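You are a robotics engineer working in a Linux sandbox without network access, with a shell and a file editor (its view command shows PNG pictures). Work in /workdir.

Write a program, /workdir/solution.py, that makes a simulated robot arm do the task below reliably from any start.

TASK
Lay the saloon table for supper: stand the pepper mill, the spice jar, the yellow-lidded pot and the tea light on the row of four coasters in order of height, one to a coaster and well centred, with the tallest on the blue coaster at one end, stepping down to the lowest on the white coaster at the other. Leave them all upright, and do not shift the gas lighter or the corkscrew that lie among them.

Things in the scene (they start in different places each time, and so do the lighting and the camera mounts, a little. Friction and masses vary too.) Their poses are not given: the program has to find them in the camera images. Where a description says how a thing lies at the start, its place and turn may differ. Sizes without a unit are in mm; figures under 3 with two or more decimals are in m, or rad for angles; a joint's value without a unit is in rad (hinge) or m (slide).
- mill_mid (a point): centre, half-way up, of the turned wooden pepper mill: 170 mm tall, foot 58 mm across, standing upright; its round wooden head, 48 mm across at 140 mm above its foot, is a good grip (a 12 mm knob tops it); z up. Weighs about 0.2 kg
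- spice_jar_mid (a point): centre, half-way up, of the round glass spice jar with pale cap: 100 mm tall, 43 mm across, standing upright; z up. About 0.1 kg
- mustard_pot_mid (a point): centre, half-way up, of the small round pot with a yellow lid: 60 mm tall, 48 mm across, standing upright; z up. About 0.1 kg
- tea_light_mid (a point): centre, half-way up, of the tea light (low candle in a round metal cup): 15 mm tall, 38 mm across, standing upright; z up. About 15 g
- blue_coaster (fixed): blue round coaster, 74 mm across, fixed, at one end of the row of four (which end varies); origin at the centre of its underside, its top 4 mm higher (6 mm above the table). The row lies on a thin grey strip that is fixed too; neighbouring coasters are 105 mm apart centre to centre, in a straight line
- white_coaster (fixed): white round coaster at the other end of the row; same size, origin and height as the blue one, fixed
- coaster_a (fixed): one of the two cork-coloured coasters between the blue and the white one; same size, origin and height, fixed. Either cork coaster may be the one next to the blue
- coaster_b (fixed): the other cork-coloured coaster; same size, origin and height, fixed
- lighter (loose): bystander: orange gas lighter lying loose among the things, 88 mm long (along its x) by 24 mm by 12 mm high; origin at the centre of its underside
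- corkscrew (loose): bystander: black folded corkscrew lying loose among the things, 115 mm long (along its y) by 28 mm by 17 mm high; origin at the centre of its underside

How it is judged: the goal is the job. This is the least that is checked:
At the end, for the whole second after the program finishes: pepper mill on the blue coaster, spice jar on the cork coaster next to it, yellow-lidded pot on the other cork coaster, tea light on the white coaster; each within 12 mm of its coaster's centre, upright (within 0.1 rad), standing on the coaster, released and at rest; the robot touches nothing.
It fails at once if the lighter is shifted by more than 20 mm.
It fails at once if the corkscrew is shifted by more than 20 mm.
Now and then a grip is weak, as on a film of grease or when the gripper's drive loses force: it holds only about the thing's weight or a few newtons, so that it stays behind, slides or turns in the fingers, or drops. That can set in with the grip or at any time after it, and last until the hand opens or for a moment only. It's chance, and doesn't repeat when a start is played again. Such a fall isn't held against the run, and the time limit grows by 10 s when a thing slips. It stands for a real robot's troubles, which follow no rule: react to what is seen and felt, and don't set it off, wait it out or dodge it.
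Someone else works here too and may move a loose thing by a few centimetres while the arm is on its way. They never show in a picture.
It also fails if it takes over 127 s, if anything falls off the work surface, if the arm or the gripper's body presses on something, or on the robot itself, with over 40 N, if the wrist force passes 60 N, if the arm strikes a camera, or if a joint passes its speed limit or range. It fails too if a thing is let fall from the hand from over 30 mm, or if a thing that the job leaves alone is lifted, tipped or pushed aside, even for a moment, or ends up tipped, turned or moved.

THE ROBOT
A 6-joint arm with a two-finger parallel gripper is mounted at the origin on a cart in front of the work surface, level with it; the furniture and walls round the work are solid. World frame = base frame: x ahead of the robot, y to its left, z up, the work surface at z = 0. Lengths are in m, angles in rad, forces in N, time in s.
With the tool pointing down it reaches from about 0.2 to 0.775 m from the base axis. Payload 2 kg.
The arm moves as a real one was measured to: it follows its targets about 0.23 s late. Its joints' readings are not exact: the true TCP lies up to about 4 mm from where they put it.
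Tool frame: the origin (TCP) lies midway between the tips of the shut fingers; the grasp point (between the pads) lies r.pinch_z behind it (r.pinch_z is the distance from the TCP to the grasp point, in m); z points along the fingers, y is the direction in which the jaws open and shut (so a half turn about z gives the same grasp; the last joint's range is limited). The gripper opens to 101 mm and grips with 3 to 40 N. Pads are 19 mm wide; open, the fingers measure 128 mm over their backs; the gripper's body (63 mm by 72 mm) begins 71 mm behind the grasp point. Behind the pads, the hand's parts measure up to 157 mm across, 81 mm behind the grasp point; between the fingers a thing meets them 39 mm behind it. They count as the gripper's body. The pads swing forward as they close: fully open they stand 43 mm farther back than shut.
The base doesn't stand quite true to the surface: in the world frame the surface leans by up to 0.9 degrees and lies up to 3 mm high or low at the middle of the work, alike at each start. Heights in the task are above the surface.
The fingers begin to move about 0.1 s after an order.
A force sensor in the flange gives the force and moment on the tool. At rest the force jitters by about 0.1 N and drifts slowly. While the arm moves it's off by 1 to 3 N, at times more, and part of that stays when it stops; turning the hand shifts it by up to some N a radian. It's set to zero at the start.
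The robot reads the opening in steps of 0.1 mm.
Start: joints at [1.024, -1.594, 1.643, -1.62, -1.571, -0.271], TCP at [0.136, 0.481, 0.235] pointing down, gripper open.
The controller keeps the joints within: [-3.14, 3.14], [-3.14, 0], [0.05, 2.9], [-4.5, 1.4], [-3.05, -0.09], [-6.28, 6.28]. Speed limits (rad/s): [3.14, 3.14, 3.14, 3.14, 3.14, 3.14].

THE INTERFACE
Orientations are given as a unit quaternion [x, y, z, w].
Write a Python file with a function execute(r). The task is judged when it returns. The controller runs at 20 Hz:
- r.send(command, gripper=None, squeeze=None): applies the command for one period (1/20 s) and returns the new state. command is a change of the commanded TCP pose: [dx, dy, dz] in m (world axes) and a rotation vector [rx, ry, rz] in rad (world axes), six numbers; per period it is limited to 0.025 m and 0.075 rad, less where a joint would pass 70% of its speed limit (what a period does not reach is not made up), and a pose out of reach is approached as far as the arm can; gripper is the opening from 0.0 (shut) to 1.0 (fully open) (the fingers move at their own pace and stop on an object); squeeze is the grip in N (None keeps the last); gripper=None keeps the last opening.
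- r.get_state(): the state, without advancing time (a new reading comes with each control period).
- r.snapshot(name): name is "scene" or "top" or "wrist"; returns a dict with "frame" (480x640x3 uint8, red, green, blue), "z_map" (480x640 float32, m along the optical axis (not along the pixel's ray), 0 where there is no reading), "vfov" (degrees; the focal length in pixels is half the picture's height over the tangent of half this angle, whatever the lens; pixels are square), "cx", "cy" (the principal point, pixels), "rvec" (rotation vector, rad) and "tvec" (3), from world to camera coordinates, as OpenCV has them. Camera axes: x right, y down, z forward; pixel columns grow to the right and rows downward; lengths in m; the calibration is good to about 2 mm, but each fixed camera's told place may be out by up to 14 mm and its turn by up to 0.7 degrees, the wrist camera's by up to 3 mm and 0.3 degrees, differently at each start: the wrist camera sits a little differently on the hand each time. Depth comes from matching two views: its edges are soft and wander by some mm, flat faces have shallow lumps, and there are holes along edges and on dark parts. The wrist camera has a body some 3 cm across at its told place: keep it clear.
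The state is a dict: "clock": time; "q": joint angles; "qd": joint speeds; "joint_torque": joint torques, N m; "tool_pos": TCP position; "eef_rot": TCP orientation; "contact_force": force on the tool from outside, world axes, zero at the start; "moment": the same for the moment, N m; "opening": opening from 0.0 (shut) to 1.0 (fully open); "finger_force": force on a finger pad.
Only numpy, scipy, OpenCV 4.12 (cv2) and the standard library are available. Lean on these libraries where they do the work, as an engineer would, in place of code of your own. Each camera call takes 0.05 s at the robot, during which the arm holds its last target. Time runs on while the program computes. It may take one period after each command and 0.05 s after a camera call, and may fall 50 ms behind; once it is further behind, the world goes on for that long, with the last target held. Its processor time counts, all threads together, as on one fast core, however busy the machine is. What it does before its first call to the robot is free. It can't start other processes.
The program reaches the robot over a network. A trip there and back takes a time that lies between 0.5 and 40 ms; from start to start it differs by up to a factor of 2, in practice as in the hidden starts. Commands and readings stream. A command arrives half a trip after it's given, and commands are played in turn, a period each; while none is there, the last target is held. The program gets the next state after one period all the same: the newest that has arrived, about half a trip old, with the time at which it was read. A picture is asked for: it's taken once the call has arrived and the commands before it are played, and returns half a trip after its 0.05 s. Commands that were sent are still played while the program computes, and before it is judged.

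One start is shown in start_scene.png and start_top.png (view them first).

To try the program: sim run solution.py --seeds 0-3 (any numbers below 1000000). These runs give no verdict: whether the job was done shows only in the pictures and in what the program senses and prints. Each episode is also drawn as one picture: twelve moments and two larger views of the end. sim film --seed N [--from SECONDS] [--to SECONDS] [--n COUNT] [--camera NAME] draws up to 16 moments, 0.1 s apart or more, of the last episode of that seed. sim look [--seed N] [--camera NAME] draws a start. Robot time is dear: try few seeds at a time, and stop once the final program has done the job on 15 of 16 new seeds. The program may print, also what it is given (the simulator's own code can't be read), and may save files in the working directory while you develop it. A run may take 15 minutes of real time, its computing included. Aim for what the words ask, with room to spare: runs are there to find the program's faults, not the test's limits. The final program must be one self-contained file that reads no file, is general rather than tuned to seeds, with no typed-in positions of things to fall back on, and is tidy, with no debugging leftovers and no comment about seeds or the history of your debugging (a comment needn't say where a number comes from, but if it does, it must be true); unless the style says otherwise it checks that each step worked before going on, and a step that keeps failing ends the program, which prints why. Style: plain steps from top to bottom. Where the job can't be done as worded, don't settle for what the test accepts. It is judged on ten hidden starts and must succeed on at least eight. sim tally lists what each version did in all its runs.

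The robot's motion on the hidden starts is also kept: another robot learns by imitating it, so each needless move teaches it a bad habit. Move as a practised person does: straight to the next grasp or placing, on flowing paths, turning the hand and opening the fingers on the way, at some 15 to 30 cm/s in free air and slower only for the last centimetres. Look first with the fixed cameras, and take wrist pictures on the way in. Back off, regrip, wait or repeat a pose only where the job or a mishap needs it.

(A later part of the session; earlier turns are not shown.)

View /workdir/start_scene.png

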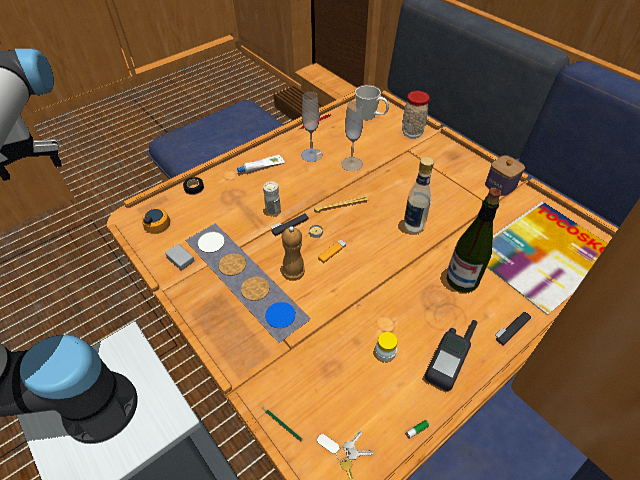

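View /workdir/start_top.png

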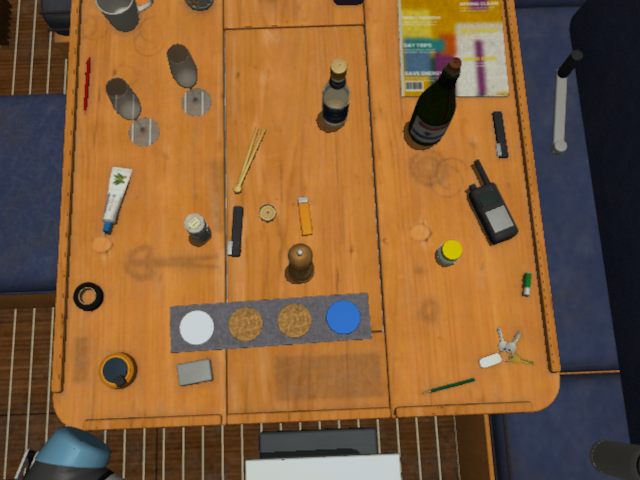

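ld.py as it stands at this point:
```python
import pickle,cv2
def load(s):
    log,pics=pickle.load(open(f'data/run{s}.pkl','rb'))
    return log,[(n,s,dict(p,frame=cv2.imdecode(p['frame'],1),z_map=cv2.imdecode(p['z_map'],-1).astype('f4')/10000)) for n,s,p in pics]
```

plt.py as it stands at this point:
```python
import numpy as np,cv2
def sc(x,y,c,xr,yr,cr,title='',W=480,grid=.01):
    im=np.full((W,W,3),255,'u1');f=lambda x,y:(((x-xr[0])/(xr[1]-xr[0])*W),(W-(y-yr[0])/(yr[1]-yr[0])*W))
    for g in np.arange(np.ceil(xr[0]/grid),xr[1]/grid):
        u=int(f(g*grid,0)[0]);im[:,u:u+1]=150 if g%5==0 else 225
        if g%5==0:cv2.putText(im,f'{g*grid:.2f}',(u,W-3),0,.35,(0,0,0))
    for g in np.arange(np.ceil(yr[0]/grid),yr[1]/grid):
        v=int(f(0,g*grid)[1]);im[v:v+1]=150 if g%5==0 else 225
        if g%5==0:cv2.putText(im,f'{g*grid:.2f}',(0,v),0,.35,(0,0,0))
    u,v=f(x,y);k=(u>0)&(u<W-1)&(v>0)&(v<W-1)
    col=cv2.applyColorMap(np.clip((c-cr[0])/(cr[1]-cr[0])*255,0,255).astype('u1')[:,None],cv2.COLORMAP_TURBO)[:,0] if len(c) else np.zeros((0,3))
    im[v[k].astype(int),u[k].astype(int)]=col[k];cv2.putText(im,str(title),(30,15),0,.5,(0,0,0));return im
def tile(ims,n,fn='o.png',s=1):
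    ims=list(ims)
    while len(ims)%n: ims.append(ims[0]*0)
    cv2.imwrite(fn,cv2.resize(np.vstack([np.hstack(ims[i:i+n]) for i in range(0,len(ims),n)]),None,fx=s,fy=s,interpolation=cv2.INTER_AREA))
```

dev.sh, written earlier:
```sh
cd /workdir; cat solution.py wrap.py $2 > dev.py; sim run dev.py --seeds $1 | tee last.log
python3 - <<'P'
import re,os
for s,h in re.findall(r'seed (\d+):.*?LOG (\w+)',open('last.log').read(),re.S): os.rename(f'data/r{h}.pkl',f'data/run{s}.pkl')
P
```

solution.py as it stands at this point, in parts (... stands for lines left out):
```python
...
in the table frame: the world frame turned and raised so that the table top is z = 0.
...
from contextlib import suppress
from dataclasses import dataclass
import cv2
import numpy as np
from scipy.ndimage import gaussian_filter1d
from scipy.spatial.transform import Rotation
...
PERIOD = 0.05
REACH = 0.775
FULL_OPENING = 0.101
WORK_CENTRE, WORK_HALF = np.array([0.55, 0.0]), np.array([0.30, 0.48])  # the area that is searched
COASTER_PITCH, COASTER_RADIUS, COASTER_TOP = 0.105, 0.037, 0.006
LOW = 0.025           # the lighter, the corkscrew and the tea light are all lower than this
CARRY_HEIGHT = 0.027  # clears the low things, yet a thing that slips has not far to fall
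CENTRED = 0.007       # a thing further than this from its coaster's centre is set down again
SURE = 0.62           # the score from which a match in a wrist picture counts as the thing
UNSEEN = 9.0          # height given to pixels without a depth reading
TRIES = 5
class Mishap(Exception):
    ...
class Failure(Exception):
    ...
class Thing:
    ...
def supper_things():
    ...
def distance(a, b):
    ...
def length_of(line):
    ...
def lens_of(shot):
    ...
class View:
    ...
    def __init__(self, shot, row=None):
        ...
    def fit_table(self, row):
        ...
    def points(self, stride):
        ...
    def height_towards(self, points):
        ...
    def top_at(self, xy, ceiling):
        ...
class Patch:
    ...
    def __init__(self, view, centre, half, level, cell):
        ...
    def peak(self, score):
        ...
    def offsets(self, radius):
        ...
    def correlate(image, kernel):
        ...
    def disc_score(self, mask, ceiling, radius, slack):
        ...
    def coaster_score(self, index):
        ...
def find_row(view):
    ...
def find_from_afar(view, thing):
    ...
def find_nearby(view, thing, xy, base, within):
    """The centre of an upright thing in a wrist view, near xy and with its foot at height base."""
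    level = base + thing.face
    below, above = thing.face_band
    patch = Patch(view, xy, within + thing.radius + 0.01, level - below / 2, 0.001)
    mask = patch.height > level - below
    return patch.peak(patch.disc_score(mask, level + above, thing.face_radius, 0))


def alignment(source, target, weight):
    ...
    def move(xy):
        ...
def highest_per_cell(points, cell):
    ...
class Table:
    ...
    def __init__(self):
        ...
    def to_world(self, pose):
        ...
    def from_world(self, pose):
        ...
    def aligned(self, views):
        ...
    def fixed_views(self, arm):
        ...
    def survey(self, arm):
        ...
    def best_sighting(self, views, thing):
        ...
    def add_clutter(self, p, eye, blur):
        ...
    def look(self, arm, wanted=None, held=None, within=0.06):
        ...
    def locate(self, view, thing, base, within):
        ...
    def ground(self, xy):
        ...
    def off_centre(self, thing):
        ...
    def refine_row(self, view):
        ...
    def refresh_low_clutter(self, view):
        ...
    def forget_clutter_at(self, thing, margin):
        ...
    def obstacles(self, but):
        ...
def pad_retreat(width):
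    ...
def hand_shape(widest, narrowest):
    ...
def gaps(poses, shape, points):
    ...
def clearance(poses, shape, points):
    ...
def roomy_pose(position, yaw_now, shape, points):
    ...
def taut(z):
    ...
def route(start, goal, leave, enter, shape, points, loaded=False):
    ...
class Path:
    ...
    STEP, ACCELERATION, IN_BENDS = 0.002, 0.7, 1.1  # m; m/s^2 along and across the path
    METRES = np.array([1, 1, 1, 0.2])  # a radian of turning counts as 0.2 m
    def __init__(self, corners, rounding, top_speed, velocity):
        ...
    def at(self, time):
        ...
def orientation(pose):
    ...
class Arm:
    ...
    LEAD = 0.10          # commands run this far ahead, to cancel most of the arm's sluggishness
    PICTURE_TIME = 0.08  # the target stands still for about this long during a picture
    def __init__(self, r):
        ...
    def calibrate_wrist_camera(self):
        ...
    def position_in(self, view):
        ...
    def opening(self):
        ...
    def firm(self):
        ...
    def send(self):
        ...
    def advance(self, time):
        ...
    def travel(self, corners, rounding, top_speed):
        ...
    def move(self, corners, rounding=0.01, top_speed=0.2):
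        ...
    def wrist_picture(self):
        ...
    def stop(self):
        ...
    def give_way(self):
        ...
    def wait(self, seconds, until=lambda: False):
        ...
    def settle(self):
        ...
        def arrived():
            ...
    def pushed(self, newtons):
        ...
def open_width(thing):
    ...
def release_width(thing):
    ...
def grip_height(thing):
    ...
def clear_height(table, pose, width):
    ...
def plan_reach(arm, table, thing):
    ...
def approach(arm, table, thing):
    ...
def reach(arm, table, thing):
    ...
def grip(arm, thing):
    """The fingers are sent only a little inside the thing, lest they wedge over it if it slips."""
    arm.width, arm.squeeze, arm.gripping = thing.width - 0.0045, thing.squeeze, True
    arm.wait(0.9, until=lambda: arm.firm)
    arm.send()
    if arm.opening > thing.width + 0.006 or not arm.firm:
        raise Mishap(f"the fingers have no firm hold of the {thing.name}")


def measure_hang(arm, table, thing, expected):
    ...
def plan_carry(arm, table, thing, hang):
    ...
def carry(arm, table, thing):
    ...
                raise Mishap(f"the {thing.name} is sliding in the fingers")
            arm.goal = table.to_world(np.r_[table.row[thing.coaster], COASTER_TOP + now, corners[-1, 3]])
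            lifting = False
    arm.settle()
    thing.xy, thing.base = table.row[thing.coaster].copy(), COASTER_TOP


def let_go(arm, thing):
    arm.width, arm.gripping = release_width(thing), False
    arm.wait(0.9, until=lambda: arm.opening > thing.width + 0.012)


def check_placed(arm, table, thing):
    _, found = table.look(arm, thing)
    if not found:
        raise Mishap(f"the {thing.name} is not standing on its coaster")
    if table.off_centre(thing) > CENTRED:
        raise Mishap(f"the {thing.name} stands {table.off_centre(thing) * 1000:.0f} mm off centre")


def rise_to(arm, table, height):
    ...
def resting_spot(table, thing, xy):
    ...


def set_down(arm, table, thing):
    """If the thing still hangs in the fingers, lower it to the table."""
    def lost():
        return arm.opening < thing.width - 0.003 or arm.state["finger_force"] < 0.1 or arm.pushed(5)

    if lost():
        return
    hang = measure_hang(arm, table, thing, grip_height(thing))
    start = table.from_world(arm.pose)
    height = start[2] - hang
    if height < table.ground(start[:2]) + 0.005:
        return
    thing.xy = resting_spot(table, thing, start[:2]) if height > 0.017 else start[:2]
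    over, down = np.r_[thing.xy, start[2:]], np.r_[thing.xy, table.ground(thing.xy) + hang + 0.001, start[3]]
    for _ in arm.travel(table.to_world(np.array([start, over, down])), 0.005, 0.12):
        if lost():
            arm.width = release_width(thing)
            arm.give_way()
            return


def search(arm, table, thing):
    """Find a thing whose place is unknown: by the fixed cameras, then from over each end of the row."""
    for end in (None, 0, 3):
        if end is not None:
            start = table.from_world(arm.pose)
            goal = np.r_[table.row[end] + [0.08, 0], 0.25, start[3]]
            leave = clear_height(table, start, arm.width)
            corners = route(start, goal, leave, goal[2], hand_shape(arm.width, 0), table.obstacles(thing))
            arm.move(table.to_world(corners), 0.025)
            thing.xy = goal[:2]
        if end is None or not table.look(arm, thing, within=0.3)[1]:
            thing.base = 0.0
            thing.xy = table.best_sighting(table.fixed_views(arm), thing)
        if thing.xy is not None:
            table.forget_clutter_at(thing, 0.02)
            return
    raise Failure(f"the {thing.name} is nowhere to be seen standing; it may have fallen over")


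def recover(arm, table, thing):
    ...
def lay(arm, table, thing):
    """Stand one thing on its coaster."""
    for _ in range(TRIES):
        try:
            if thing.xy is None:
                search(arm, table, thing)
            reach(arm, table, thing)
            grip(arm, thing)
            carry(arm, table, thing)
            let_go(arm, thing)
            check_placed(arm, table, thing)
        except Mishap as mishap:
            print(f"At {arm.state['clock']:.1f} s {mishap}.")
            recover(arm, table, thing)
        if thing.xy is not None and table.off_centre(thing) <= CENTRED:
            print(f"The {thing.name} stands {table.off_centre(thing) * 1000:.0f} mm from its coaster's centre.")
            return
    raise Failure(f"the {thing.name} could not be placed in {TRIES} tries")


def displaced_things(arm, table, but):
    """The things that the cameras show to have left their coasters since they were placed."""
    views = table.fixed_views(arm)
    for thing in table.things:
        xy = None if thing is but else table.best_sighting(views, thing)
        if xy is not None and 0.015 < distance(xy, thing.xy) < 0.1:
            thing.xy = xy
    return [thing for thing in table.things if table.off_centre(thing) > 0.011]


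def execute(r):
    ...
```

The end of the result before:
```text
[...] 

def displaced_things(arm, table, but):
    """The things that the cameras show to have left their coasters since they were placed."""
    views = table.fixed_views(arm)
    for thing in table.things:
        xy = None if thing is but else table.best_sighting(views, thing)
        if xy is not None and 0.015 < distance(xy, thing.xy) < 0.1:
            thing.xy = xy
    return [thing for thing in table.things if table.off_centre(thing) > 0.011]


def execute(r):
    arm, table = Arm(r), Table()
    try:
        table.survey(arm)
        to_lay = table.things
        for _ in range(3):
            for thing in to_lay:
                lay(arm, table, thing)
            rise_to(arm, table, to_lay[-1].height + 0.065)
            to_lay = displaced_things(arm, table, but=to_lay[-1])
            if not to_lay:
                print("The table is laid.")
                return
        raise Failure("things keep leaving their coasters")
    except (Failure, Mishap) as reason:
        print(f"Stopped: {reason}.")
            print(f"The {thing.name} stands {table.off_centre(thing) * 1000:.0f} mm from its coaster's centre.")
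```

```bash
cd /workdir; python3 - <<'E'
t=open('solution.py').read()
def rep(a,b):
    global t
    assert t.count(a)==1,a
    t=t.replace(a,b)
rep("""    def lost():
        return arm.opening < thing.width - 0.003 or arm.state["finger_force"] < 0.1 or arm.pushed(5)

    if lost():
""","""    def dropped():
        return arm.opening < thing.width - 0.003 or arm.state["finger_force"] < 0.1

    if dropped():
""")
rep("        if lost():\n","        if dropped() or arm.pushed(5):\n")
rep("table.off_centre(thing) > 0.011]","table.off_centre(thing) > CENTRED + 0.002]")
rep("""            print(f"The {thing.name} stands {table.off_centre(thing) * 1000:.0f} mm from its coaster's centre.")""",
"""            print(f"The {thing.name} is on its coaster, {table.off_centre(thing) * 1000:.0f} mm off centre.")""")
rep('''def let_go(arm, thing):
''','''def let_go(arm, thing):
''')
rep('''        raise Mishap(f"the {thing.name} is not standing on its coaster")
''','''        raise Mishap(f"the {thing.name} is not standing on its coaster")
''')
rep("""    arm.wait(0.9, until=lambda: arm.opening > thing.width + 0.012)
""","""    arm.wait(0.9, until=lambda: arm.opening > thing.width + 0.012)
    if arm.opening <= thing.width + 0.012:
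        raise Failure(f"the fingers do not open to release the {thing.name}")
""")
rep('''    """The fingers are sent only a little inside the thing, lest they wedge over it if it slips."""
''','''    """Close on the thing. The fingers aim just inside it, lest they wedge over it if it slips."""
''')
open('solution.py','w').write(t)
E
cat > fault_blind.py <<'E'
_bs=Table.best_sighting
Table.best_sighting=lambda s,v,t: None if t.height<.02 else _bs(s,v,t)
E
bash dev.sh 36-37 fault_blind.py | grep -v "LOG\|printed"; sed -n 310,570p solution.py
```

```text
seed 36: ran (25.66 s, 0.64 s of it while the program computed)
  peaks (forces smoothed over 0.04 s; joint_speed as a share of its limit): {'wrist_N': 4.4, 'joint_speed': 0.21}
    The pepper mill is on its coaster, 1 mm off centre.
    The spice jar is on its coaster, 1 mm off centre.
    The yellow-lidded pot is on its coaster, 2 mm off centre.
    Stopped: the tea light is nowhere to be seen standing; it may have fallen over.
seed 37: ran (26.38 s, 0.61 s of it while the program computed)
  peaks (forces smoothed over 0.04 s; joint_speed as a share of its limit): {'wrist_N': 3.76, 'joint_speed': 0.23}
    The pepper mill is on its coaster, 1 mm off centre.
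    The spice jar is on its coaster, 1 mm off centre.
    The yellow-lidded pot is on its coaster, 1 mm off centre.
    Stopped: the tea light is nowhere to be seen standing; it may have fallen over.
seed 36 drawn, picture: /workdir/pics/film_55_36.png
seed 37 drawn, picture: /workdir/pics/film_55_37.png
2 run
        """Keep the points that belong neither to the row nor to one of the four things."""
        p = p[(distance(p[:, None, :2], self.row).min(1) > COASTER_RADIUS + 0.01) | (p[:, 2] > LOW)]
        for thing in self.things:
            if thing.xy is not None:
                # Soft edges leave stray points all along the lines of sight that graze a thing.
                ray = p - eye
                first = (thing.base + thing.height + blur - eye[2]) / ray[:, 2]
                nearest = ray[:, :2] @ (thing.xy - eye[:2]) / (ray[:, :2] ** 2).sum(1)
                along = np.clip(nearest, first, 1)
                gap = distance(eye[:2] + along[:, None] * ray[:, :2], thing.xy)
                p = p[(gap > thing.radius + blur) | (first > 1)]
        self.clutter = highest_per_cell(np.r_[self.clutter, p], 0.008)

    def look(self, arm, wanted=None, held=None, within=0.06):
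        """Take a wrist picture and bring the map up to date.

        Returns the view, and whether it shows the wanted thing upright near its last known place.
        """
        view = View(arm.wrist_picture(), self.row)
        self.lean, self.origin = view.lean, view.origin
        self.refine_row(view)
        for thing in self.things:
            if thing not in (wanted, held) and thing.xy is not None:
                if view.height_towards(np.r_[thing.xy, thing.height])[0] < thing.height + 0.02:
                    self.locate(view, thing, thing.base, 0.05)
        found = wanted is not None and any(self.locate(view, wanted, base, within)
                                           for base in (wanted.base, COASTER_TOP - wanted.base))
        if held is None and arm.position_in(view)[2] > 2 * LOW:
            self.refresh_low_clutter(view)
        return view, found

    def locate(self, view, thing, base, within):
        xy, score = find_nearby(view, thing, thing.xy, base, within)
        if score > SURE:
            thing.xy, thing.base = xy, self.ground(xy)
            self.forget_clutter_at(thing, 0.008)
        return score > SURE

    def ground(self, xy):
        return COASTER_TOP if distance(self.row, xy).min() < COASTER_RADIUS + 0.005 else 0.0

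    def off_centre(self, thing):
        return distance(thing.xy, self.row[thing.coaster])

    def refine_row(self, view):
        """Move the whole map so that the row lies where the wrist camera sees it."""
        patches = [Patch(view, xy, COASTER_RADIUS + 0.04, COASTER_TOP, 0.001) for xy in self.row]
        scores = [patch.coaster_score(index) if (patch.height < LOW).any() else 0 * patch.warmth
                  for index, patch in enumerate(patches)]
        found, support = map(np.array, zip(*map(Patch.peak, patches, scores)))
        weight = support ** 2 * (support > 0.45) * (distance(found, self.row) < 0.04)
        if not weight.any():
            # No rim shows well enough alone, but together their visible arcs may fix the row.
            blue, support = patches[0].peak(np.maximum(scores, 0).sum(0))
            if support < 0.28 or distance(blue, self.row[0]) > 0.04:
                return
            found, weight = self.row + blue - self.row[0], np.ones(4)
        move = alignment(self.row, found, weight)
        self.row = move(self.row)
        self.clutter[:, :2] = move(self.clutter[:, :2])
        for thing in self.things:
            thing.xy = None if thing.xy is None else move(thing.xy)

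    def refresh_low_clutter(self, view):
        """The lighter and the corkscrew may have been moved: replace what the wrist can see anew."""
        clear = cv2.erode((view.height < LOW).astype(np.uint8), np.ones((7, 7))) > 0
        stale = (self.clutter[:, 2] < LOW) & (view.height_towards(self.clutter) < 0.004)
        self.clutter = self.clutter[~stale]
        self.add_clutter(view.points(4)[(clear & (view.height > 0.007))[::4, ::4]], view.eye, 0.012)

    def forget_clutter_at(self, thing, margin):
        """Points this close to a thing are the thing itself, mapped before it was recognised."""
        self.clutter = self.clutter[distance(self.clutter[:, :2], thing.xy) > thing.radius + margin]

    def obstacles(self, but):
        angle = np.linspace(0, 2 * np.pi, 16, endpoint=False)
        circle = np.c_[np.cos(angle), np.sin(angle)]
        rims = [np.c_[t.xy + t.radius * circle, np.full(16, t.base + t.height)]
                for t in self.things if t is not but and t.xy is not None]
        return np.concatenate([self.clutter, *rims])


# -------------------------------------------------------------------------------------- planning

def pad_retreat(width):
    """How far behind the TCP the fingertips are at an opening; they swing on 55 mm links."""
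    return 0.0549 - np.sqrt(0.055 ** 2 - (0.0032 + width / 2) ** 2)


def hand_shape(widest, narrowest):
    """The hand between two openings, as rounded boxes in its own frame.

    Each is: centre x and y, half sizes x and y, rounding, height of its underside above the TCP.
    """
    middle, low, high = (widest + narrowest) / 2, pad_retreat(narrowest), pad_retreat(widest)
    return [(0, 0, 0.010, middle / 2 + 0.014, 0, low),           # fingers, nearly closed
            (0, 0, 0.010, widest / 2 + 0.014, 0, (low + high) / 2),  # fingers, open
            (0, 0, 0.013, widest / 2 + 0.030, 0, (low + high) / 2 + 0.040),  # their links
            (0, 0, 0.036, 0.042, 0, 0.086),                      # gripper's body
            (0.060, -0.010, 0.040, 0.010, 0.018, 0.150),         # wrist camera and its bracket
            (0, 0, 0, 0, 0.060, 0.210)]                          # the arm's wrist


def gaps(poses, shape, points):
    """For each box: its level distance to each point at each pose, and its underside."""
    d = points[None, :, :2] - poses[:, None, :2]
    cos, sin = np.cos(poses[:, 3:4]), np.sin(poses[:, 3:4])
    x, y = cos * d[..., 0] + sin * d[..., 1], cos * d[..., 1] - sin * d[..., 0]
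    for cx, cy, half_x, half_y, rounding, underside in shape:
        gap = np.hypot(np.maximum(np.abs(x - cx) - half_x, 0), np.maximum(np.abs(y - cy) - half_y, 0))
        yield gap - rounding, underside


def clearance(poses, shape, points):
    """The hand's least level distance, at each pose, to the points that it does not pass over."""
    points = points[distance(points[:, :2], poses[0, :2]) < 0.2]
    return np.min([np.where(points[:, 2] + 0.01 > poses[:, 2:3] + underside, gap, 1).min(1, initial=1)
                   for gap, underside in gaps(poses, shape, points)], axis=0)


def roomy_pose(position, yaw_now, shape, points):
    """The pose at a position that leaves the hand room for the least turning."""
    turn = np.radians(np.arange(-180, 180, 5))
    poses = np.c_[np.tile(position, (len(turn), 1)), yaw_now + turn]
    cramped = np.maximum(0.028 - clearance(poses, shape, points), 0) / 0.01
    wound_up = np.maximum(np.abs(poses[:, 3] - np.pi / 2) - np.pi, 0)
    return poses[np.argmin(np.abs(turn) + cramped ** 2 + 10 * wound_up)]


def taut(z):
    """The line of a string pulled tight over a row of heights."""
    knots = [0]
    while knots[-1] < len(z) - 1:
        ahead = z[knots[-1] + 1:] - z[knots[-1]]
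        knots.append(knots[-1] + 1 + np.argmax(ahead / np.arange(1, len(ahead) + 1)))
    return np.interp(np.arange(len(z)), knots, z[knots])


def route(start, goal, leave, enter, shape, points, loaded=False):
    """Corner poses of a way up to height `leave`, across, and down from height `enter`.

    It bends round what is in the way, or arches over it if that is shorter. With a load, which
    might drop, it is more willing to go round than to go high or to pass over anything.
    """
    span = distance(start[:2], goal[:2])
    u = np.linspace(0, 1, int(span / 0.013) + 3)[:, None]
    direct = np.linspace(leave, enter, len(u))
    margin = np.minimum(0.010 + 0.15 * span * np.minimum(u, 1 - u), 0.025)
    points = points[distance(points[:, :2], (start[:2] + goal[:2]) / 2) < span / 2 + 0.2]
    points = points[points[:, 2] + 0.025 > min(leave, enter) + min(box[-1] for box in shape)]
    tops = points[:, 2] + np.where(points[:, 2] < LOW, 0.010, 0.022)

    side = np.array([start[1] - goal[1], goal[0] - start[0], 0, 0]) / max(span, 0.1)
    bends = (0, 0.04, -0.04, 0.09, -0.09, 0.15, -0.15, 0.22, -0.22)
    ways = [start + u * (goal - start) + 3 * u * (1 - u) * (early * (1 - u) + late * u) * side
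            for early in bends for late in bends if early * late >= 0]
    lengths = [length_of(way[:, :2]) + 0.01 * (way is not ways[0]) for way in ways]  # favour the straight way
    climb_cost, skim_cost = (5.0, 0.5) if loaded else (1.0, 0.0)
    best, least = None, np.inf
    for length, way in sorted(zip(lengths, ways), key=lambda pair: pair[0]):
        if length >= least:
            break
        needed = np.max([np.where(gap < margin, tops - underside, -1).max(1, initial=-1)
                         for gap, underside in gaps(way, shape, points)], axis=0)
        way[:, 2] = taut(np.maximum(needed, direct))
        radius = np.hypot(way[1:-1, 0], way[1:-1, 1])
        out_of_reach = np.any((radius > REACH - 0.02) | (radius < 0.28))
        skimmed = span * np.mean(needed > direct - 0.012)
        cost = length + climb_cost * (way[:, 2] - direct).max() + skim_cost * skimmed + out_of_reach
        if cost < least:
            best, least = way, cost
    return np.vstack([start, best, goal])


class Path:
    """Corner poses rounded into a smooth, timed path that slows for bends and for its end."""
    STEP, ACCELERATION, IN_BENDS = 0.002, 0.7, 1.1  # m; m/s^2 along and across the path
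    METRES = np.array([1, 1, 1, 0.2])  # a radian of turning counts as 0.2 m

    def __init__(self, corners, rounding, top_speed, velocity):
        s = np.r_[0, np.cumsum(distance(corners[1:] * self.METRES, corners[:-1] * self.METRES) + 1e-9)]
        even = np.linspace(0, s[-1], int(s[-1] / self.STEP) + 3)
        poses = np.column_stack([np.interp(even, s, column) for column in corners.T])
        sigma = rounding / self.STEP
        pad = int(4 * sigma) + 2
        poses = np.pad(poses, ((pad, pad), (0, 0)), "reflect", reflect_type="odd")
        self.poses = gaussian_filter1d(poses, sigma, axis=0)[pad:-pad]

        steps = np.diff(self.poses * self.METRES, axis=0)
        ds = np.linalg.norm(steps, axis=1) + 1e-9
        heading = steps / ds[:, None]
        bend = np.r_[0, distance(heading[1:], heading[:-1]) / ds[1:], 0] + 1e-6
        self.left = np.r_[np.cumsum(ds[::-1])[::-1], 0]
        speed = np.minimum(np.sqrt(self.IN_BENDS / bend), 0.015 + 3.5 * self.left).clip(max=top_speed)
        speed[0], speed[-1] = max(heading[0] @ (velocity * self.METRES), 0), 0
        for i in range(len(ds)):
            speed[i + 1] = min(speed[i + 1], np.sqrt(speed[i] ** 2 + 2 * self.ACCELERATION * ds[i]))
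        for i in reversed(range(len(ds))):
            speed[i] = min(speed[i], np.sqrt(speed[i + 1] ** 2 + 2 * self.ACCELERATION * ds[i]))
        self.times = np.r_[0, np.cumsum(2 * ds / (speed[1:] + speed[:-1]))]
        self.velocities = np.vstack([heading * speed[:-1, None] / self.METRES, 0 * velocity])

    def at(self, time):
        """Pose, velocity and the length of path left."""
        pose, velocity = (np.array([np.interp(time, self.times, column) for column in table.T])
                          for table in (self.poses, self.velocities))
        return pose, velocity, np.interp(time, self.times, self.left)


# ---------------------------------------------------------------------------------------- moving

def orientation(pose):
    return Rotation.from_euler("xz", [np.pi, pose[3]])


class Arm:
    """Streams poses, in the world frame, to the robot."""
    LEAD = 0.10          # commands run this far ahead, to cancel most of the arm's sluggishness
    PICTURE_TIME = 0.08  # the target stands still for about this long during a picture

    def __init__(self, r):
        self.r = r
        self.state = r.get_state()
        self.sent_position = self.state["tool_pos"].copy()
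        self.sent_rotation = Rotation.from_quat(self.state["eef_rot"])
        forward = self.sent_rotation.apply([1, 0, 0])
        self.pose = np.r_[self.sent_position, np.arctan2(forward[1], forward[0])]
        self.velocity = np.zeros(4)
        self.path = None
        self.width = self.state["opening"] * FULL_OPENING
        self.squeeze, self.gripping = None, False
        self.force_zero = np.zeros(3)  # follows the force sensor's slow wandering
        self.calibrate_wrist_camera()

    def calibrate_wrist_camera(self):
        """Find how far the camera sits from its told place, by where it sees the open fingers."""
        shot = self.r.snapshot("wrist")
        world_to_camera = Rotation.from_rotvec(shot["rvec"])
        tool_to_camera = world_to_camera * self.sent_rotation
        tcp = world_to_camera.apply(self.sent_position) + shot["tvec"]
        v, u = np.nonzero((shot["z_map"] > 0) & (shot["z_map"] < 0.2))
        seen = np.c_[u, v, np.ones(len(u))] @ np.linalg.inv(lens_of(shot)).T * shot["z_map"][v, u, None]
        x, y, z = ((seen - tcp) @ tool_to_camera.as_matrix()).T
        fingers = [(side * y > 0.045) & (z > -0.07) & (x > 0.002) for side in (1, -1)]
        error = np.zeros(3)
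        if min(finger.sum() for finger in fingers) > 100:
            front, middle, tip = np.mean([(np.median(x[f]), np.median(y[f]), np.percentile(z[f], 98))
                                          for f in fingers], axis=0)
            error = np.clip([front - 0.0095, middle, tip + 0.043], -0.004, 0.004)
        self.camera_error = tool_to_camera.apply(error)
        self.tcp_in_camera = tcp + self.camera_error

    def position_in(self, view):
        """Where the TCP was, in the table frame, when a wrist picture was taken."""
        return view.eye + self.tcp_in_camera @ view.rot

    @property
    def opening(self):
        return self.state["opening"] * FULL_OPENING

    @property
```

```bash
cd /workdir; cat > t7.py <<'E'
import ld,numpy as np,cv2
from solution import *
from plt import tile
I=[]
for s in(36,37):
    log,p=ld.load(s);I.append(p[1][2]['frame'][...,::-1])
    for n,st,sh in [x for x in p if x[0]=='wrist'][-2:]:
        I.append(sh['frame'][...,::-1]);v=View(sh);print(s,st['tool_pos'],find_nearby(v,supper_things()[3],st['tool_pos'][:2],0,.3))
tile(I,3)
E
python3 t7.py
```

View /workdir/o.png

```text
36 [ 0.51974809 -0.17150038  0.24688951] (array([ 0.80174809, -0.44150038]), 0.5850456357002258)
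36 [0.52970523 0.14241082 0.24854974] (array([0.59170523, 0.17441082]), 0.5895599722862244)
37 [ 0.72200247 -0.01538746  0.24427009] (array([ 0.74000247, -0.04138746]), 0.49618303775787354)
37 [0.55390806 0.24928176 0.24539666] (array([0.60790806, 0.21128176]), 0.5805213451385498)
```

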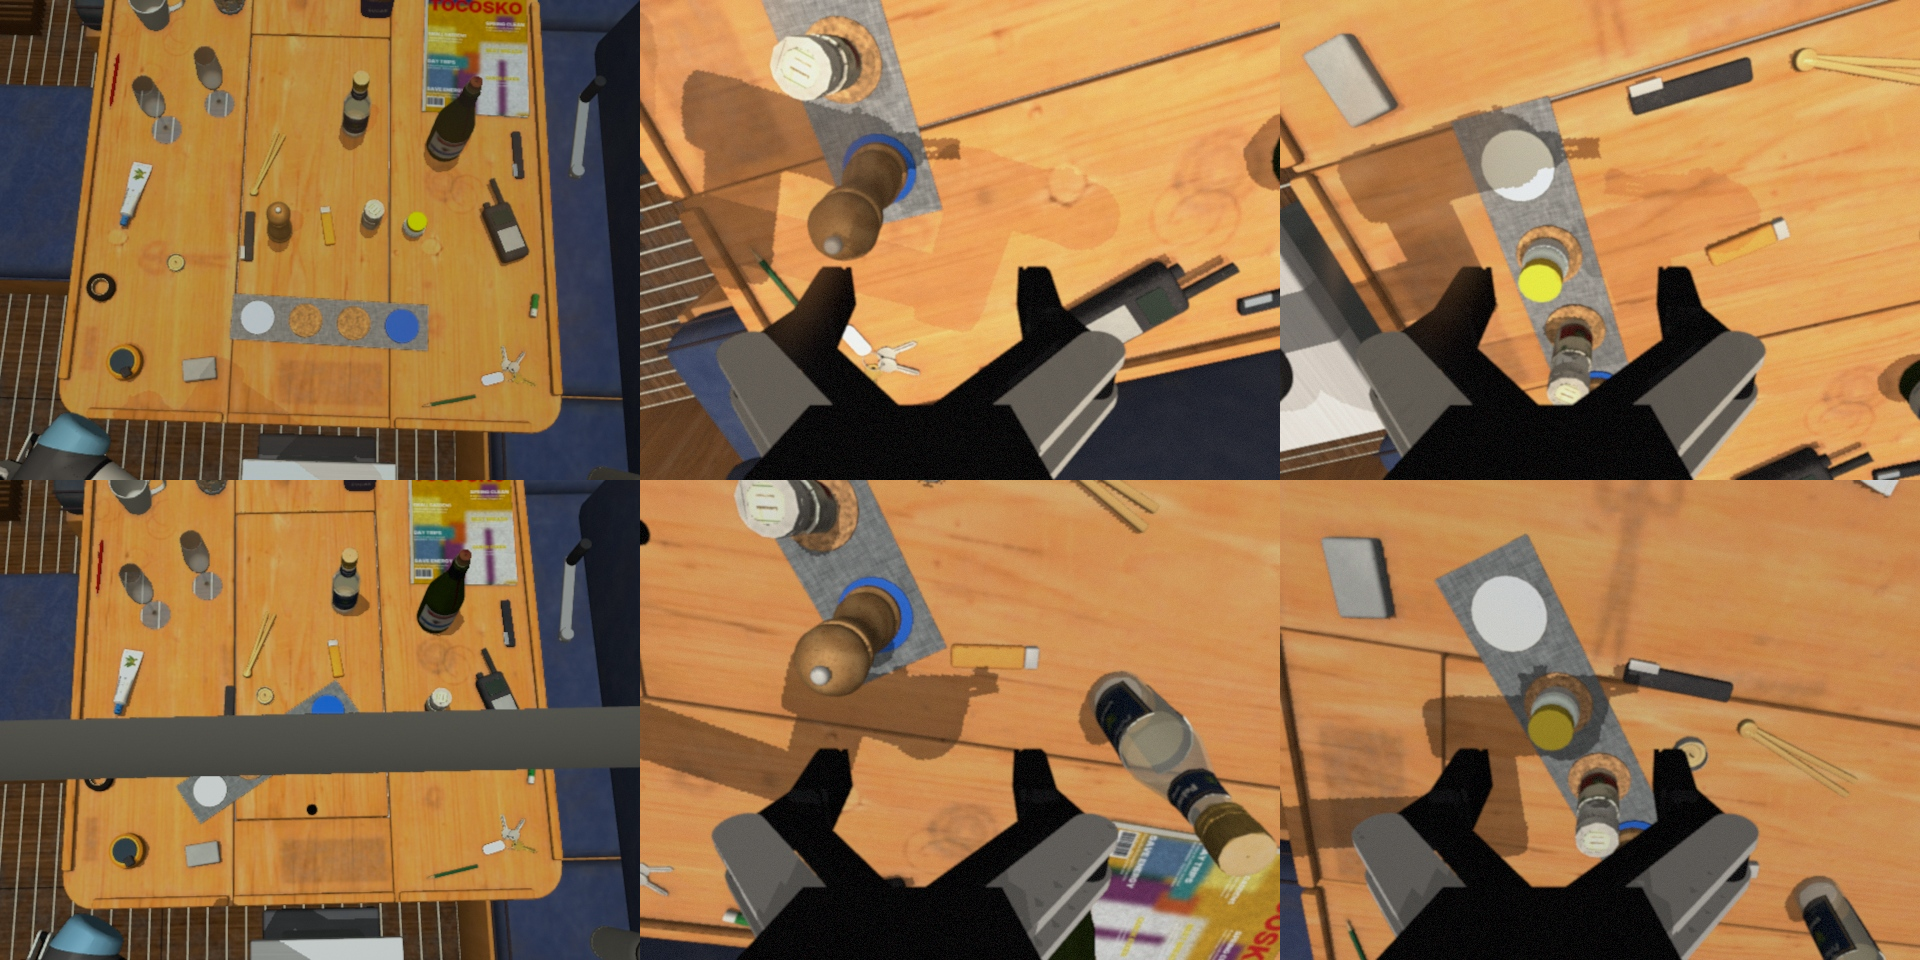

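```bash
cd /workdir; cp solution.py old.py; python3 - <<'E'
t=open('solution.py').read()
def rep(a,b):
    global t
    assert t.count(a)==1,a
    t=t.replace(a,b)
rep("""    mask = patch.height > level - below
    return patch.peak(patch.disc_score(mask, level + above, thing.face_radius, 0))
""","""    score = patch.disc_score(patch.height > level - below, level + above, thing.face_radius, 0)
    if thing.height < LOW:  # the corkscrew's head is of much the same size, but has no wax in it
        wax = (patch.warmth > 0.12) & (patch.red > 70)
        score = score * (cv2.blur(wax.astype(np.float32), (17, 17)) > 0.5)
    return patch.peak(score)
""")
rep("""then from over each end of the row.\"\"\"
    for end in (None, 0, 3):
        if end is not None:""","""then in a sweep over the work area.\"\"\"
    for side in (None, 0.25, 0.0, -0.25):
        if side is not None:""")
rep("table.row[end] + [0.08, 0], 0.25","WORK_CENTRE + [0, side], 0.25")
rep("if end is None or not","if side is None or not")
open('solution.py','w').write(t)
E
cat > t8.py <<'E'
import ld,numpy as np,old,solution as S
T=S.supper_things()[3];T0=old.supper_things()[3]
lost=n=0;fo=[];fn=[]
for s in range(4,38):
    log,p=ld.load(s)
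    for nm,st,sh in p[3::2]:
        if nm!='wrist':continue
        v=S.View(sh);c=st['tool_pos'][:2]
        for base in(0,.006):
            xy,a=old.find_nearby(v,T0,c,base,.2);x2,b=S.find_nearby(v,T,c,base,.2)
            if a>.7:
                n+=1
                if b<a-.02:print('lost',s,st['clock'],xy,a,b)
            elif a>.5:
                (fo if b<.45 else fn).append(round(a,2) if b<.45 else (s,round(st['clock'],1),base,round(b,2)))
print(n,'rejected by colour',len(fo),max(fo),'kept',fn)
E
python3 t8.py
```

```text
143 rejected by colour 156 0.62 kept [(4, 5.6, 0, 0.49), (4, 7.1, 0, 0.47), (4, 15.3, 0, 0.58), (4, 16.3, 0, 0.5), (4, 17.9, 0, 0.51), (4, 26.8, 0, 0.54), (4, 26.8, 0.006, 0.58), (5, 1.9, 0, 0.55), (5, 4.5, 0, 0.57), (5, 5.5, 0, 0.54), (5, 6.8, 0, 0.52), (5, 11.5, 0, 0.53), (5, 12.6, 0, 0.55), (5, 17.7, 0, 0.56), (5, 20.1, 0, 0.48), (6, 2.1, 0, 0.51), (6, 4.6, 0, 0.52), (6, 11.7, 0, 0.5), (6, 21.0, 0, 0.57), (7, 5.5, 0, 0.52), (7, 6.5, 0, 0.5), (7, 7.6, 0, 0.55), (7, 9.6, 0, 0.51), (7, 10.5, 0, 0.51), (7, 12.0, 0, 0.51), (7, 13.1, 0, 0.51), (7, 14.2, 0, 0.64), (7, 15.4, 0, 0.55), (7, 18.8, 0, 0.64), (8, 2.1, 0, 0.51), (8, 2.1, 0.006, 0.46), (8, 14.5, 0, 0.61), (8, 15.6, 0, 0.47), (8, 19.0, 0, 0.56), (8, 20.2, 0, 0.54), (8, 22.7, 0, 0.54), (8, 22.7, 0.006, 0.59), (9, 2.4, 0, 0.52), (9, 2.4, 0.006, 0.47), (9, 10.1, 0, 0.56), (9, 11.4, 0, 0.52), (9, 20.0, 0, 0.57), (9, 20.0, 0.006, 0.51), (9, 22.4, 0, 0.6), (10, 9.1, 0, 0.53), (10, 9.1, 0.006, 0.45), (10, 10.2, 0, 0.55), (10, 11.7, 0, 0.56), (10, 13.0, 0, 0.57), (10, 14.3, 0, 0.55), (10, 15.3, 0, 0.52), (10, 17.7, 0, 0.69), (10, 19.2, 0, 0.51), (11, 2.5, 0, 0.45), (11, 3.5, 0, 0.5), (11, 5.0, 0, 0.51), (11, 6.1, 0, 0.47), (11, 11.4, 0, 0.55), (11, 14.2, 0, 0.55), (11, 15.4, 0, 0.45), (11, 16.7, 0, 0.58), (11, 19.6, 0, 0.69), (11, 22.0, 0, 0.52), (11, 22.0, 0.006, 0.58), (12, 3.1, 0, 0.61), (12, 9.3, 0, 0.69), (12, 16.6, 0, 0.67), (12, 20.6, 0, 0.56), (12, 20.6, 0.006, 0.6), (13, 13.6, 0, 0.51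), (13, 23.1, 0, 0.53), (13, 23.1, 0.006, 0.58), (13, 24.1, 0, 0.61), (14, 3.4, 0, 0.56), (14, 8.6, 0, 0.55), (14, 9.7, 0, 0.58), (14, 9.7, 0.006, 0.54), (14, 15.8, 0, 0.57), (14, 23.3, 0, 0.55), (14, 25.4, 0, 0.53), (14, 25.4, 0.006, 0.58), (14, 26.4, 0, 0.57), (15, 12.6, 0, 0.57), (15, 14.6, 0, 0.56), (15, 20.3, 0, 0.5), (15, 22.3, 0, 0.55), (15, 22.3, 0.006, 0.59), (15, 23.3, 0, 0.58), (16, 3.1, 0, 0.55), (16, 3.8, 0, 0.56), (16, 3.8, 0.006, 0.51), (16, 5.2, 0, 0.57), (16, 5.2, 0.006, 0.52), (16, 17.8, 0, 0.51), (16, 19.5, 0, 0.52), (16, 22.5, 0, 0.55), (16, 23.8, 0, 0.58), (17, 8.7, 0, 0.53), (17, 9.3, 0, 0.54), (17, 10.7, 0, 0.56), (17, 12.1, 0, 0.56), (17, 13.5, 0, 0.6), (17, 18.3, 0, 0.55), (17, 25.9, 0, 0.55), (17, 25.9, 0.006, 0.6), (18, 3.2, 0, 0.6), (18, 10.2, 0, 0.47), (18, 12.2, 0, 0.51), (18, 17.2, 0, 0.57), (18, 19.7, 0, 0.51), (18, 23.3, 0, 0.53), (18, 23.3, 0.006, 0.58), (19, 2.2, 0, 0.49), (19, 5.2, 0, 0.55), (19, 6.5, 0, 0.63), (19, 13.4, 0, 0.67), (19, 17.5, 0, 0.53), (19, 21.2, 0, 0.54), (19, 21.2, 0.006, 0.56), (20, 11.6, 0, 0.5), (20, 12.5, 0, 0.62), (20, 16.3, 0, 0.67), (22, 1.8, 0, 0.52), (22, 5.0, 0, 0.58), (22, 13.3, 0, 0.55), (22, 29.1, 0, 0.55), (22, 29.1, 0.006, 0.6), (23, 4.3, 0, 0.48), (23, 5.1, 0, 0.47), (23, 14.8, 0, 0.55), (23, 16.6, 0, 0.52), (23, 18.0, 0, 0.53), (23, 21.0, 0, 0.51), (24, 3.5, 0, 0.64), (24, 12.9, 0, 0.55), (24, 24.4, 0, 0.68), (25, 9.9, 0, 0.67), (25, 16.7, 0, 0.55), (25, 18.1, 0, 0.57), (25, 27.5, 0, 0.54), (25, 27.5, 0.006, 0.59), (26, 4.5, 0, 0.65), (26, 5.5, 0, 0.52), (26, 6.9, 0, 0.65), (26, 8.3, 0, 0.52), (26, 9.6, 0, 0.52), (26, 10.5, 0, 0.56), (26, 12.5, 0, 0.53), (26, 14.0, 0, 0.52), (26, 17.8, 0, 0.54), (26, 18.6, 0, 0.52), (26, 20.2, 0, 0.57), (26, 31.3, 0, 0.59), (27, 18.1, 0, 0.54), (27, 21.7, 0, 0.54), (27, 21.7, 0.006, 0.58), (27, 25.9, 0, 0.57), (28, 3.4, 0, 0.52), (28, 5.9, 0, 0.53), (28, 8.8, 0, 0.55), (28, 10.9, 0, 0.58), (28, 12.5, 0, 0.63), (29, 3.0, 0, 0.5), (29, 8.6, 0, 0.56), (29, 11.9, 0,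 0.51), (29, 13.4, 0, 0.53), (29, 21.9, 0, 0.55), (29, 21.9, 0.006, 0.53), (29, 24.1, 0, 0.51), (29, 27.3, 0, 0.58), (30, 2.1, 0, 0.51), (30, 3.0, 0, 0.52), (30, 3.8, 0, 0.55), (30, 6.9, 0, 0.68), (30, 13.5, 0, 0.52), (30, 24.3, 0, 0.54), (31, 2.1, 0, 0.45), (31, 3.9, 0, 0.67), (31, 8.1, 0, 0.5), (31, 21.4, 0, 0.56), (31, 21.4, 0.006, 0.58), (31, 28.0, 0.006, 0.53), (31, 28.7, 0, 0.53), (31, 30.1, 0, 0.53), (32, 6.3, 0, 0.53), (32, 7.1, 0, 0.53), (32, 8.1, 0, 0.54), (32, 9.9, 0, 0.51), (32, 12.2, 0, 0.58), (32, 20.4, 0, 0.68), (32, 24.3, 0, 0.55), (32, 24.3, 0.006, 0.59), (33, 2.9, 0, 0.52), (33, 7.2, 0, 0.54), (33, 8.3, 0, 0.66), (33, 10.8, 0, 0.55), (33, 11.5, 0, 0.55), (33, 15.2, 0, 0.54), (33, 15.8, 0, 0.51), (33, 17.3, 0, 0.53), (33, 20.3, 0, 0.52), (33, 22.3, 0, 0.56), (33, 22.3, 0.006, 0.6), (33, 23.3, 0, 0.55), (34, 2.0, 0, 0.51), (34, 2.9, 0, 0.51), (34, 3.7, 0, 0.52), (34, 5.5, 0, 0.58), (34, 5.5, 0.006, 0.45), (34, 7.7, 0, 0.51), (34, 9.4, 0, 0.62), (34, 10.9, 0, 0.68), (34, 12.0, 0, 0.53), (34, 13.7, 0, 0.54), (34, 16.7, 0, 0.51), (34, 17.8, 0, 0.54), (34, 20.6, 0, 0.62), (34, 22.6, 0, 0.53), (34, 22.6, 0.006, 0.56), (35, 2.3, 0, 0.51), (35, 2.3, 0.006, 0.46), (35, 3.2, 0, 0.54), (35, 4.0, 0, 0.52), (35, 5.2, 0, 0.53), (35, 11.4, 0, 0.57), (35, 12.6, 0, 0.66), (35, 14.3, 0, 0.69), (35, 15.0, 0, 0.65), (35, 16.4, 0, 0.67), (35, 21.2, 0, 0.54), (35, 21.2, 0.006, 0.58), (36, 3.1, 0, 0.48), (36, 3.9, 0, 0.59), (36, 3.9, 0.006, 0.53), (36, 5.5, 0, 0.51), (36, 12.8, 0, 0.53), (36, 17.2, 0, 0.51), (36, 23.9, 0, 0.53), (37, 2.4, 0, 0.69), (37, 4.4, 0, 0.67), (37, 6.9, 0, 0.54), (37, 19.5, 0, 0.67), (37, 24.6, 0, 0.52)]
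```

```bash
cd /workdir; cat > t9.py <<'E'
import ld,numpy as np,cv2,solution as S
from plt import tile
T=S.supper_things()[3];I=[]
for s in range(4,38):
    log,p=ld.load(s)
    for nm,st,sh in p[3:]:
        if nm!='wrist' or 0<st['finger_force']:continue
        v=S.View(sh);c=st['tool_pos'][:2]
        xy,b=S.find_nearby(v,T,c,0,.2)
        if .59<b<.72:
            pa=S.Patch(v,xy,.04,.01,.0006);I.append((b,cv2.putText(np.dstack([pa.blue,pa.green,pa.red]).astype('u1').copy(),f'{s} {b:.2f}',(0,12),0,.45,(0,255,0))))
I.sort(key=lambda x:x[0]);tile([x[1] for x in I],12)
E
python3 t9.py
```

View /workdir/o.png

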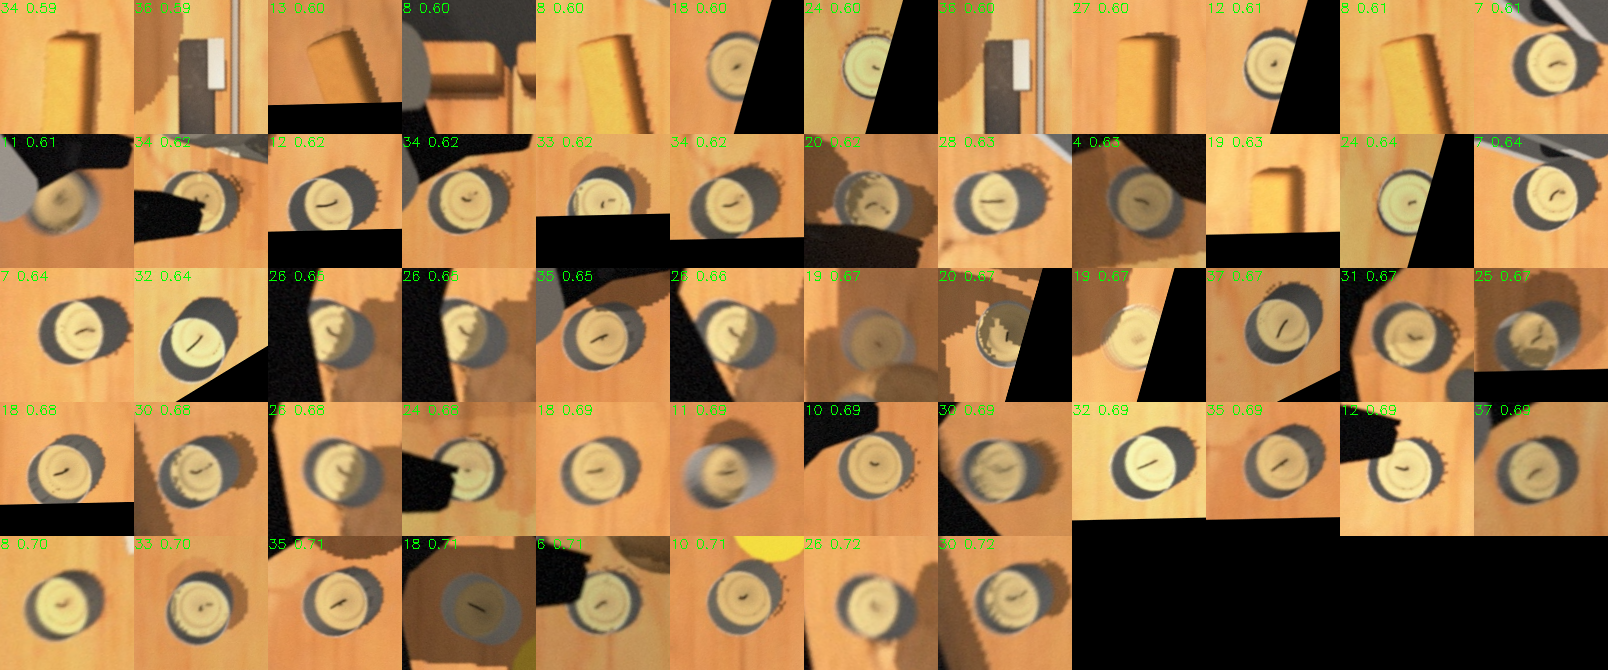

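```bash
cd /workdir; sed -i 's/(patch.red > 70)/(patch.red > 55)/' solution.py; cat > t10.py <<'E'
import ld,numpy as np,solution as S
np.set_printoptions(precision=2,suppress=True,linewidth=200)
T=S.supper_things();R={}
for s in list(range(12,21))+[22,23,25,26,27]+list(range(29,36)):
    log,p=ld.load(s);W=[x for x in p[3:] if x[0]=='wrist'];ck=np.array([x[2]['clock'] for x in log]);ff=np.array([x[2]['finger_force'] for x in log]);op=np.array([x[2]['opening'] for x in log])
    tw=np.array([x[1]['clock'] for x in W])
    for i in np.nonzero(np.diff(ff>3))[0]:
        k=np.searchsorted(tw,ck[i]);rise=ff[i+1]>3
        for tag,j in((('pre',k-1),('last',k-2),('corner',k-3)) if rise else (('post',k),)):
            if j>=len(W) or W[j][1]['finger_force']>0:continue
            z=log[i][2]['tool_pos'][2];w=op[i+1 if rise else i]*101
            th=T[3] if w<39.5 else T[1] if w<45 and z>.04 else T[0] if z>.1 else T[2]
            v=S.View(W[j][2]);b=max(S.find_nearby(v,th,log[i][2]['tool_pos'][:2],ba,.06)[1] for ba in(0,.006))
            R.setdefault((th.name,tag),[]).append(b)
for k in sorted(R):print(k,np.sort(R[k])[:7],np.median(R[k]).round(2))
E
python3 t10.py
```

```text
('pepper mill', 'corner') [0.84 0.85 0.85 0.86 0.86 0.87 0.87] 0.87
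('pepper mill', 'last') [0.84 0.86 0.86 0.86 0.86 0.86 0.87] 0.89
('pepper mill', 'post') [0.36 0.37 0.69 0.78 0.84 0.84 0.85] 0.86
('pepper mill', 'pre') [0.37 0.69 0.83 0.84 0.85 0.85 0.86] 0.87
('spice jar', 'corner') [0.88 0.89 0.89 0.89 0.9  0.9  0.91] 0.91
('spice jar', 'last') [0.87 0.88 0.88 0.89 0.89 0.89 0.89] 0.89
('spice jar', 'post') [0.63 0.82 0.83 0.83 0.84 0.84 0.84] 0.84
('spice jar', 'pre') [0.85 0.85 0.85 0.86 0.86 0.86 0.87] 0.87
('tea light', 'corner') [0.01 0.81 0.81 0.82 0.82 0.82 0.83] 0.85
('tea light', 'last') [0.8  0.81 0.81 0.81 0.81 0.82 0.82] 0.82
('tea light', 'post') [0.64 0.76 0.77 0.77 0.77 0.77 0.77] 0.78
('tea light', 'pre') [0.76 0.78 0.78 0.78 0.78 0.78 0.78] 0.79
('yellow-lidded pot', 'corner') [0.21 0.88 0.89 0.9  0.9  0.91 0.91] 0.92
('yellow-lidded pot', 'last') [0.88 0.89 0.89 0.89 0.89 0.89 0.9 ] 0.9
('yellow-lidded pot', 'post') [0.73 0.84 0.85 0.85 0.85 0.85 0.85] 0.87
('yellow-lidded pot', 'pre') [0.73 0.86 0.87 0.87 0.87 0.87 0.87] 0.88
```

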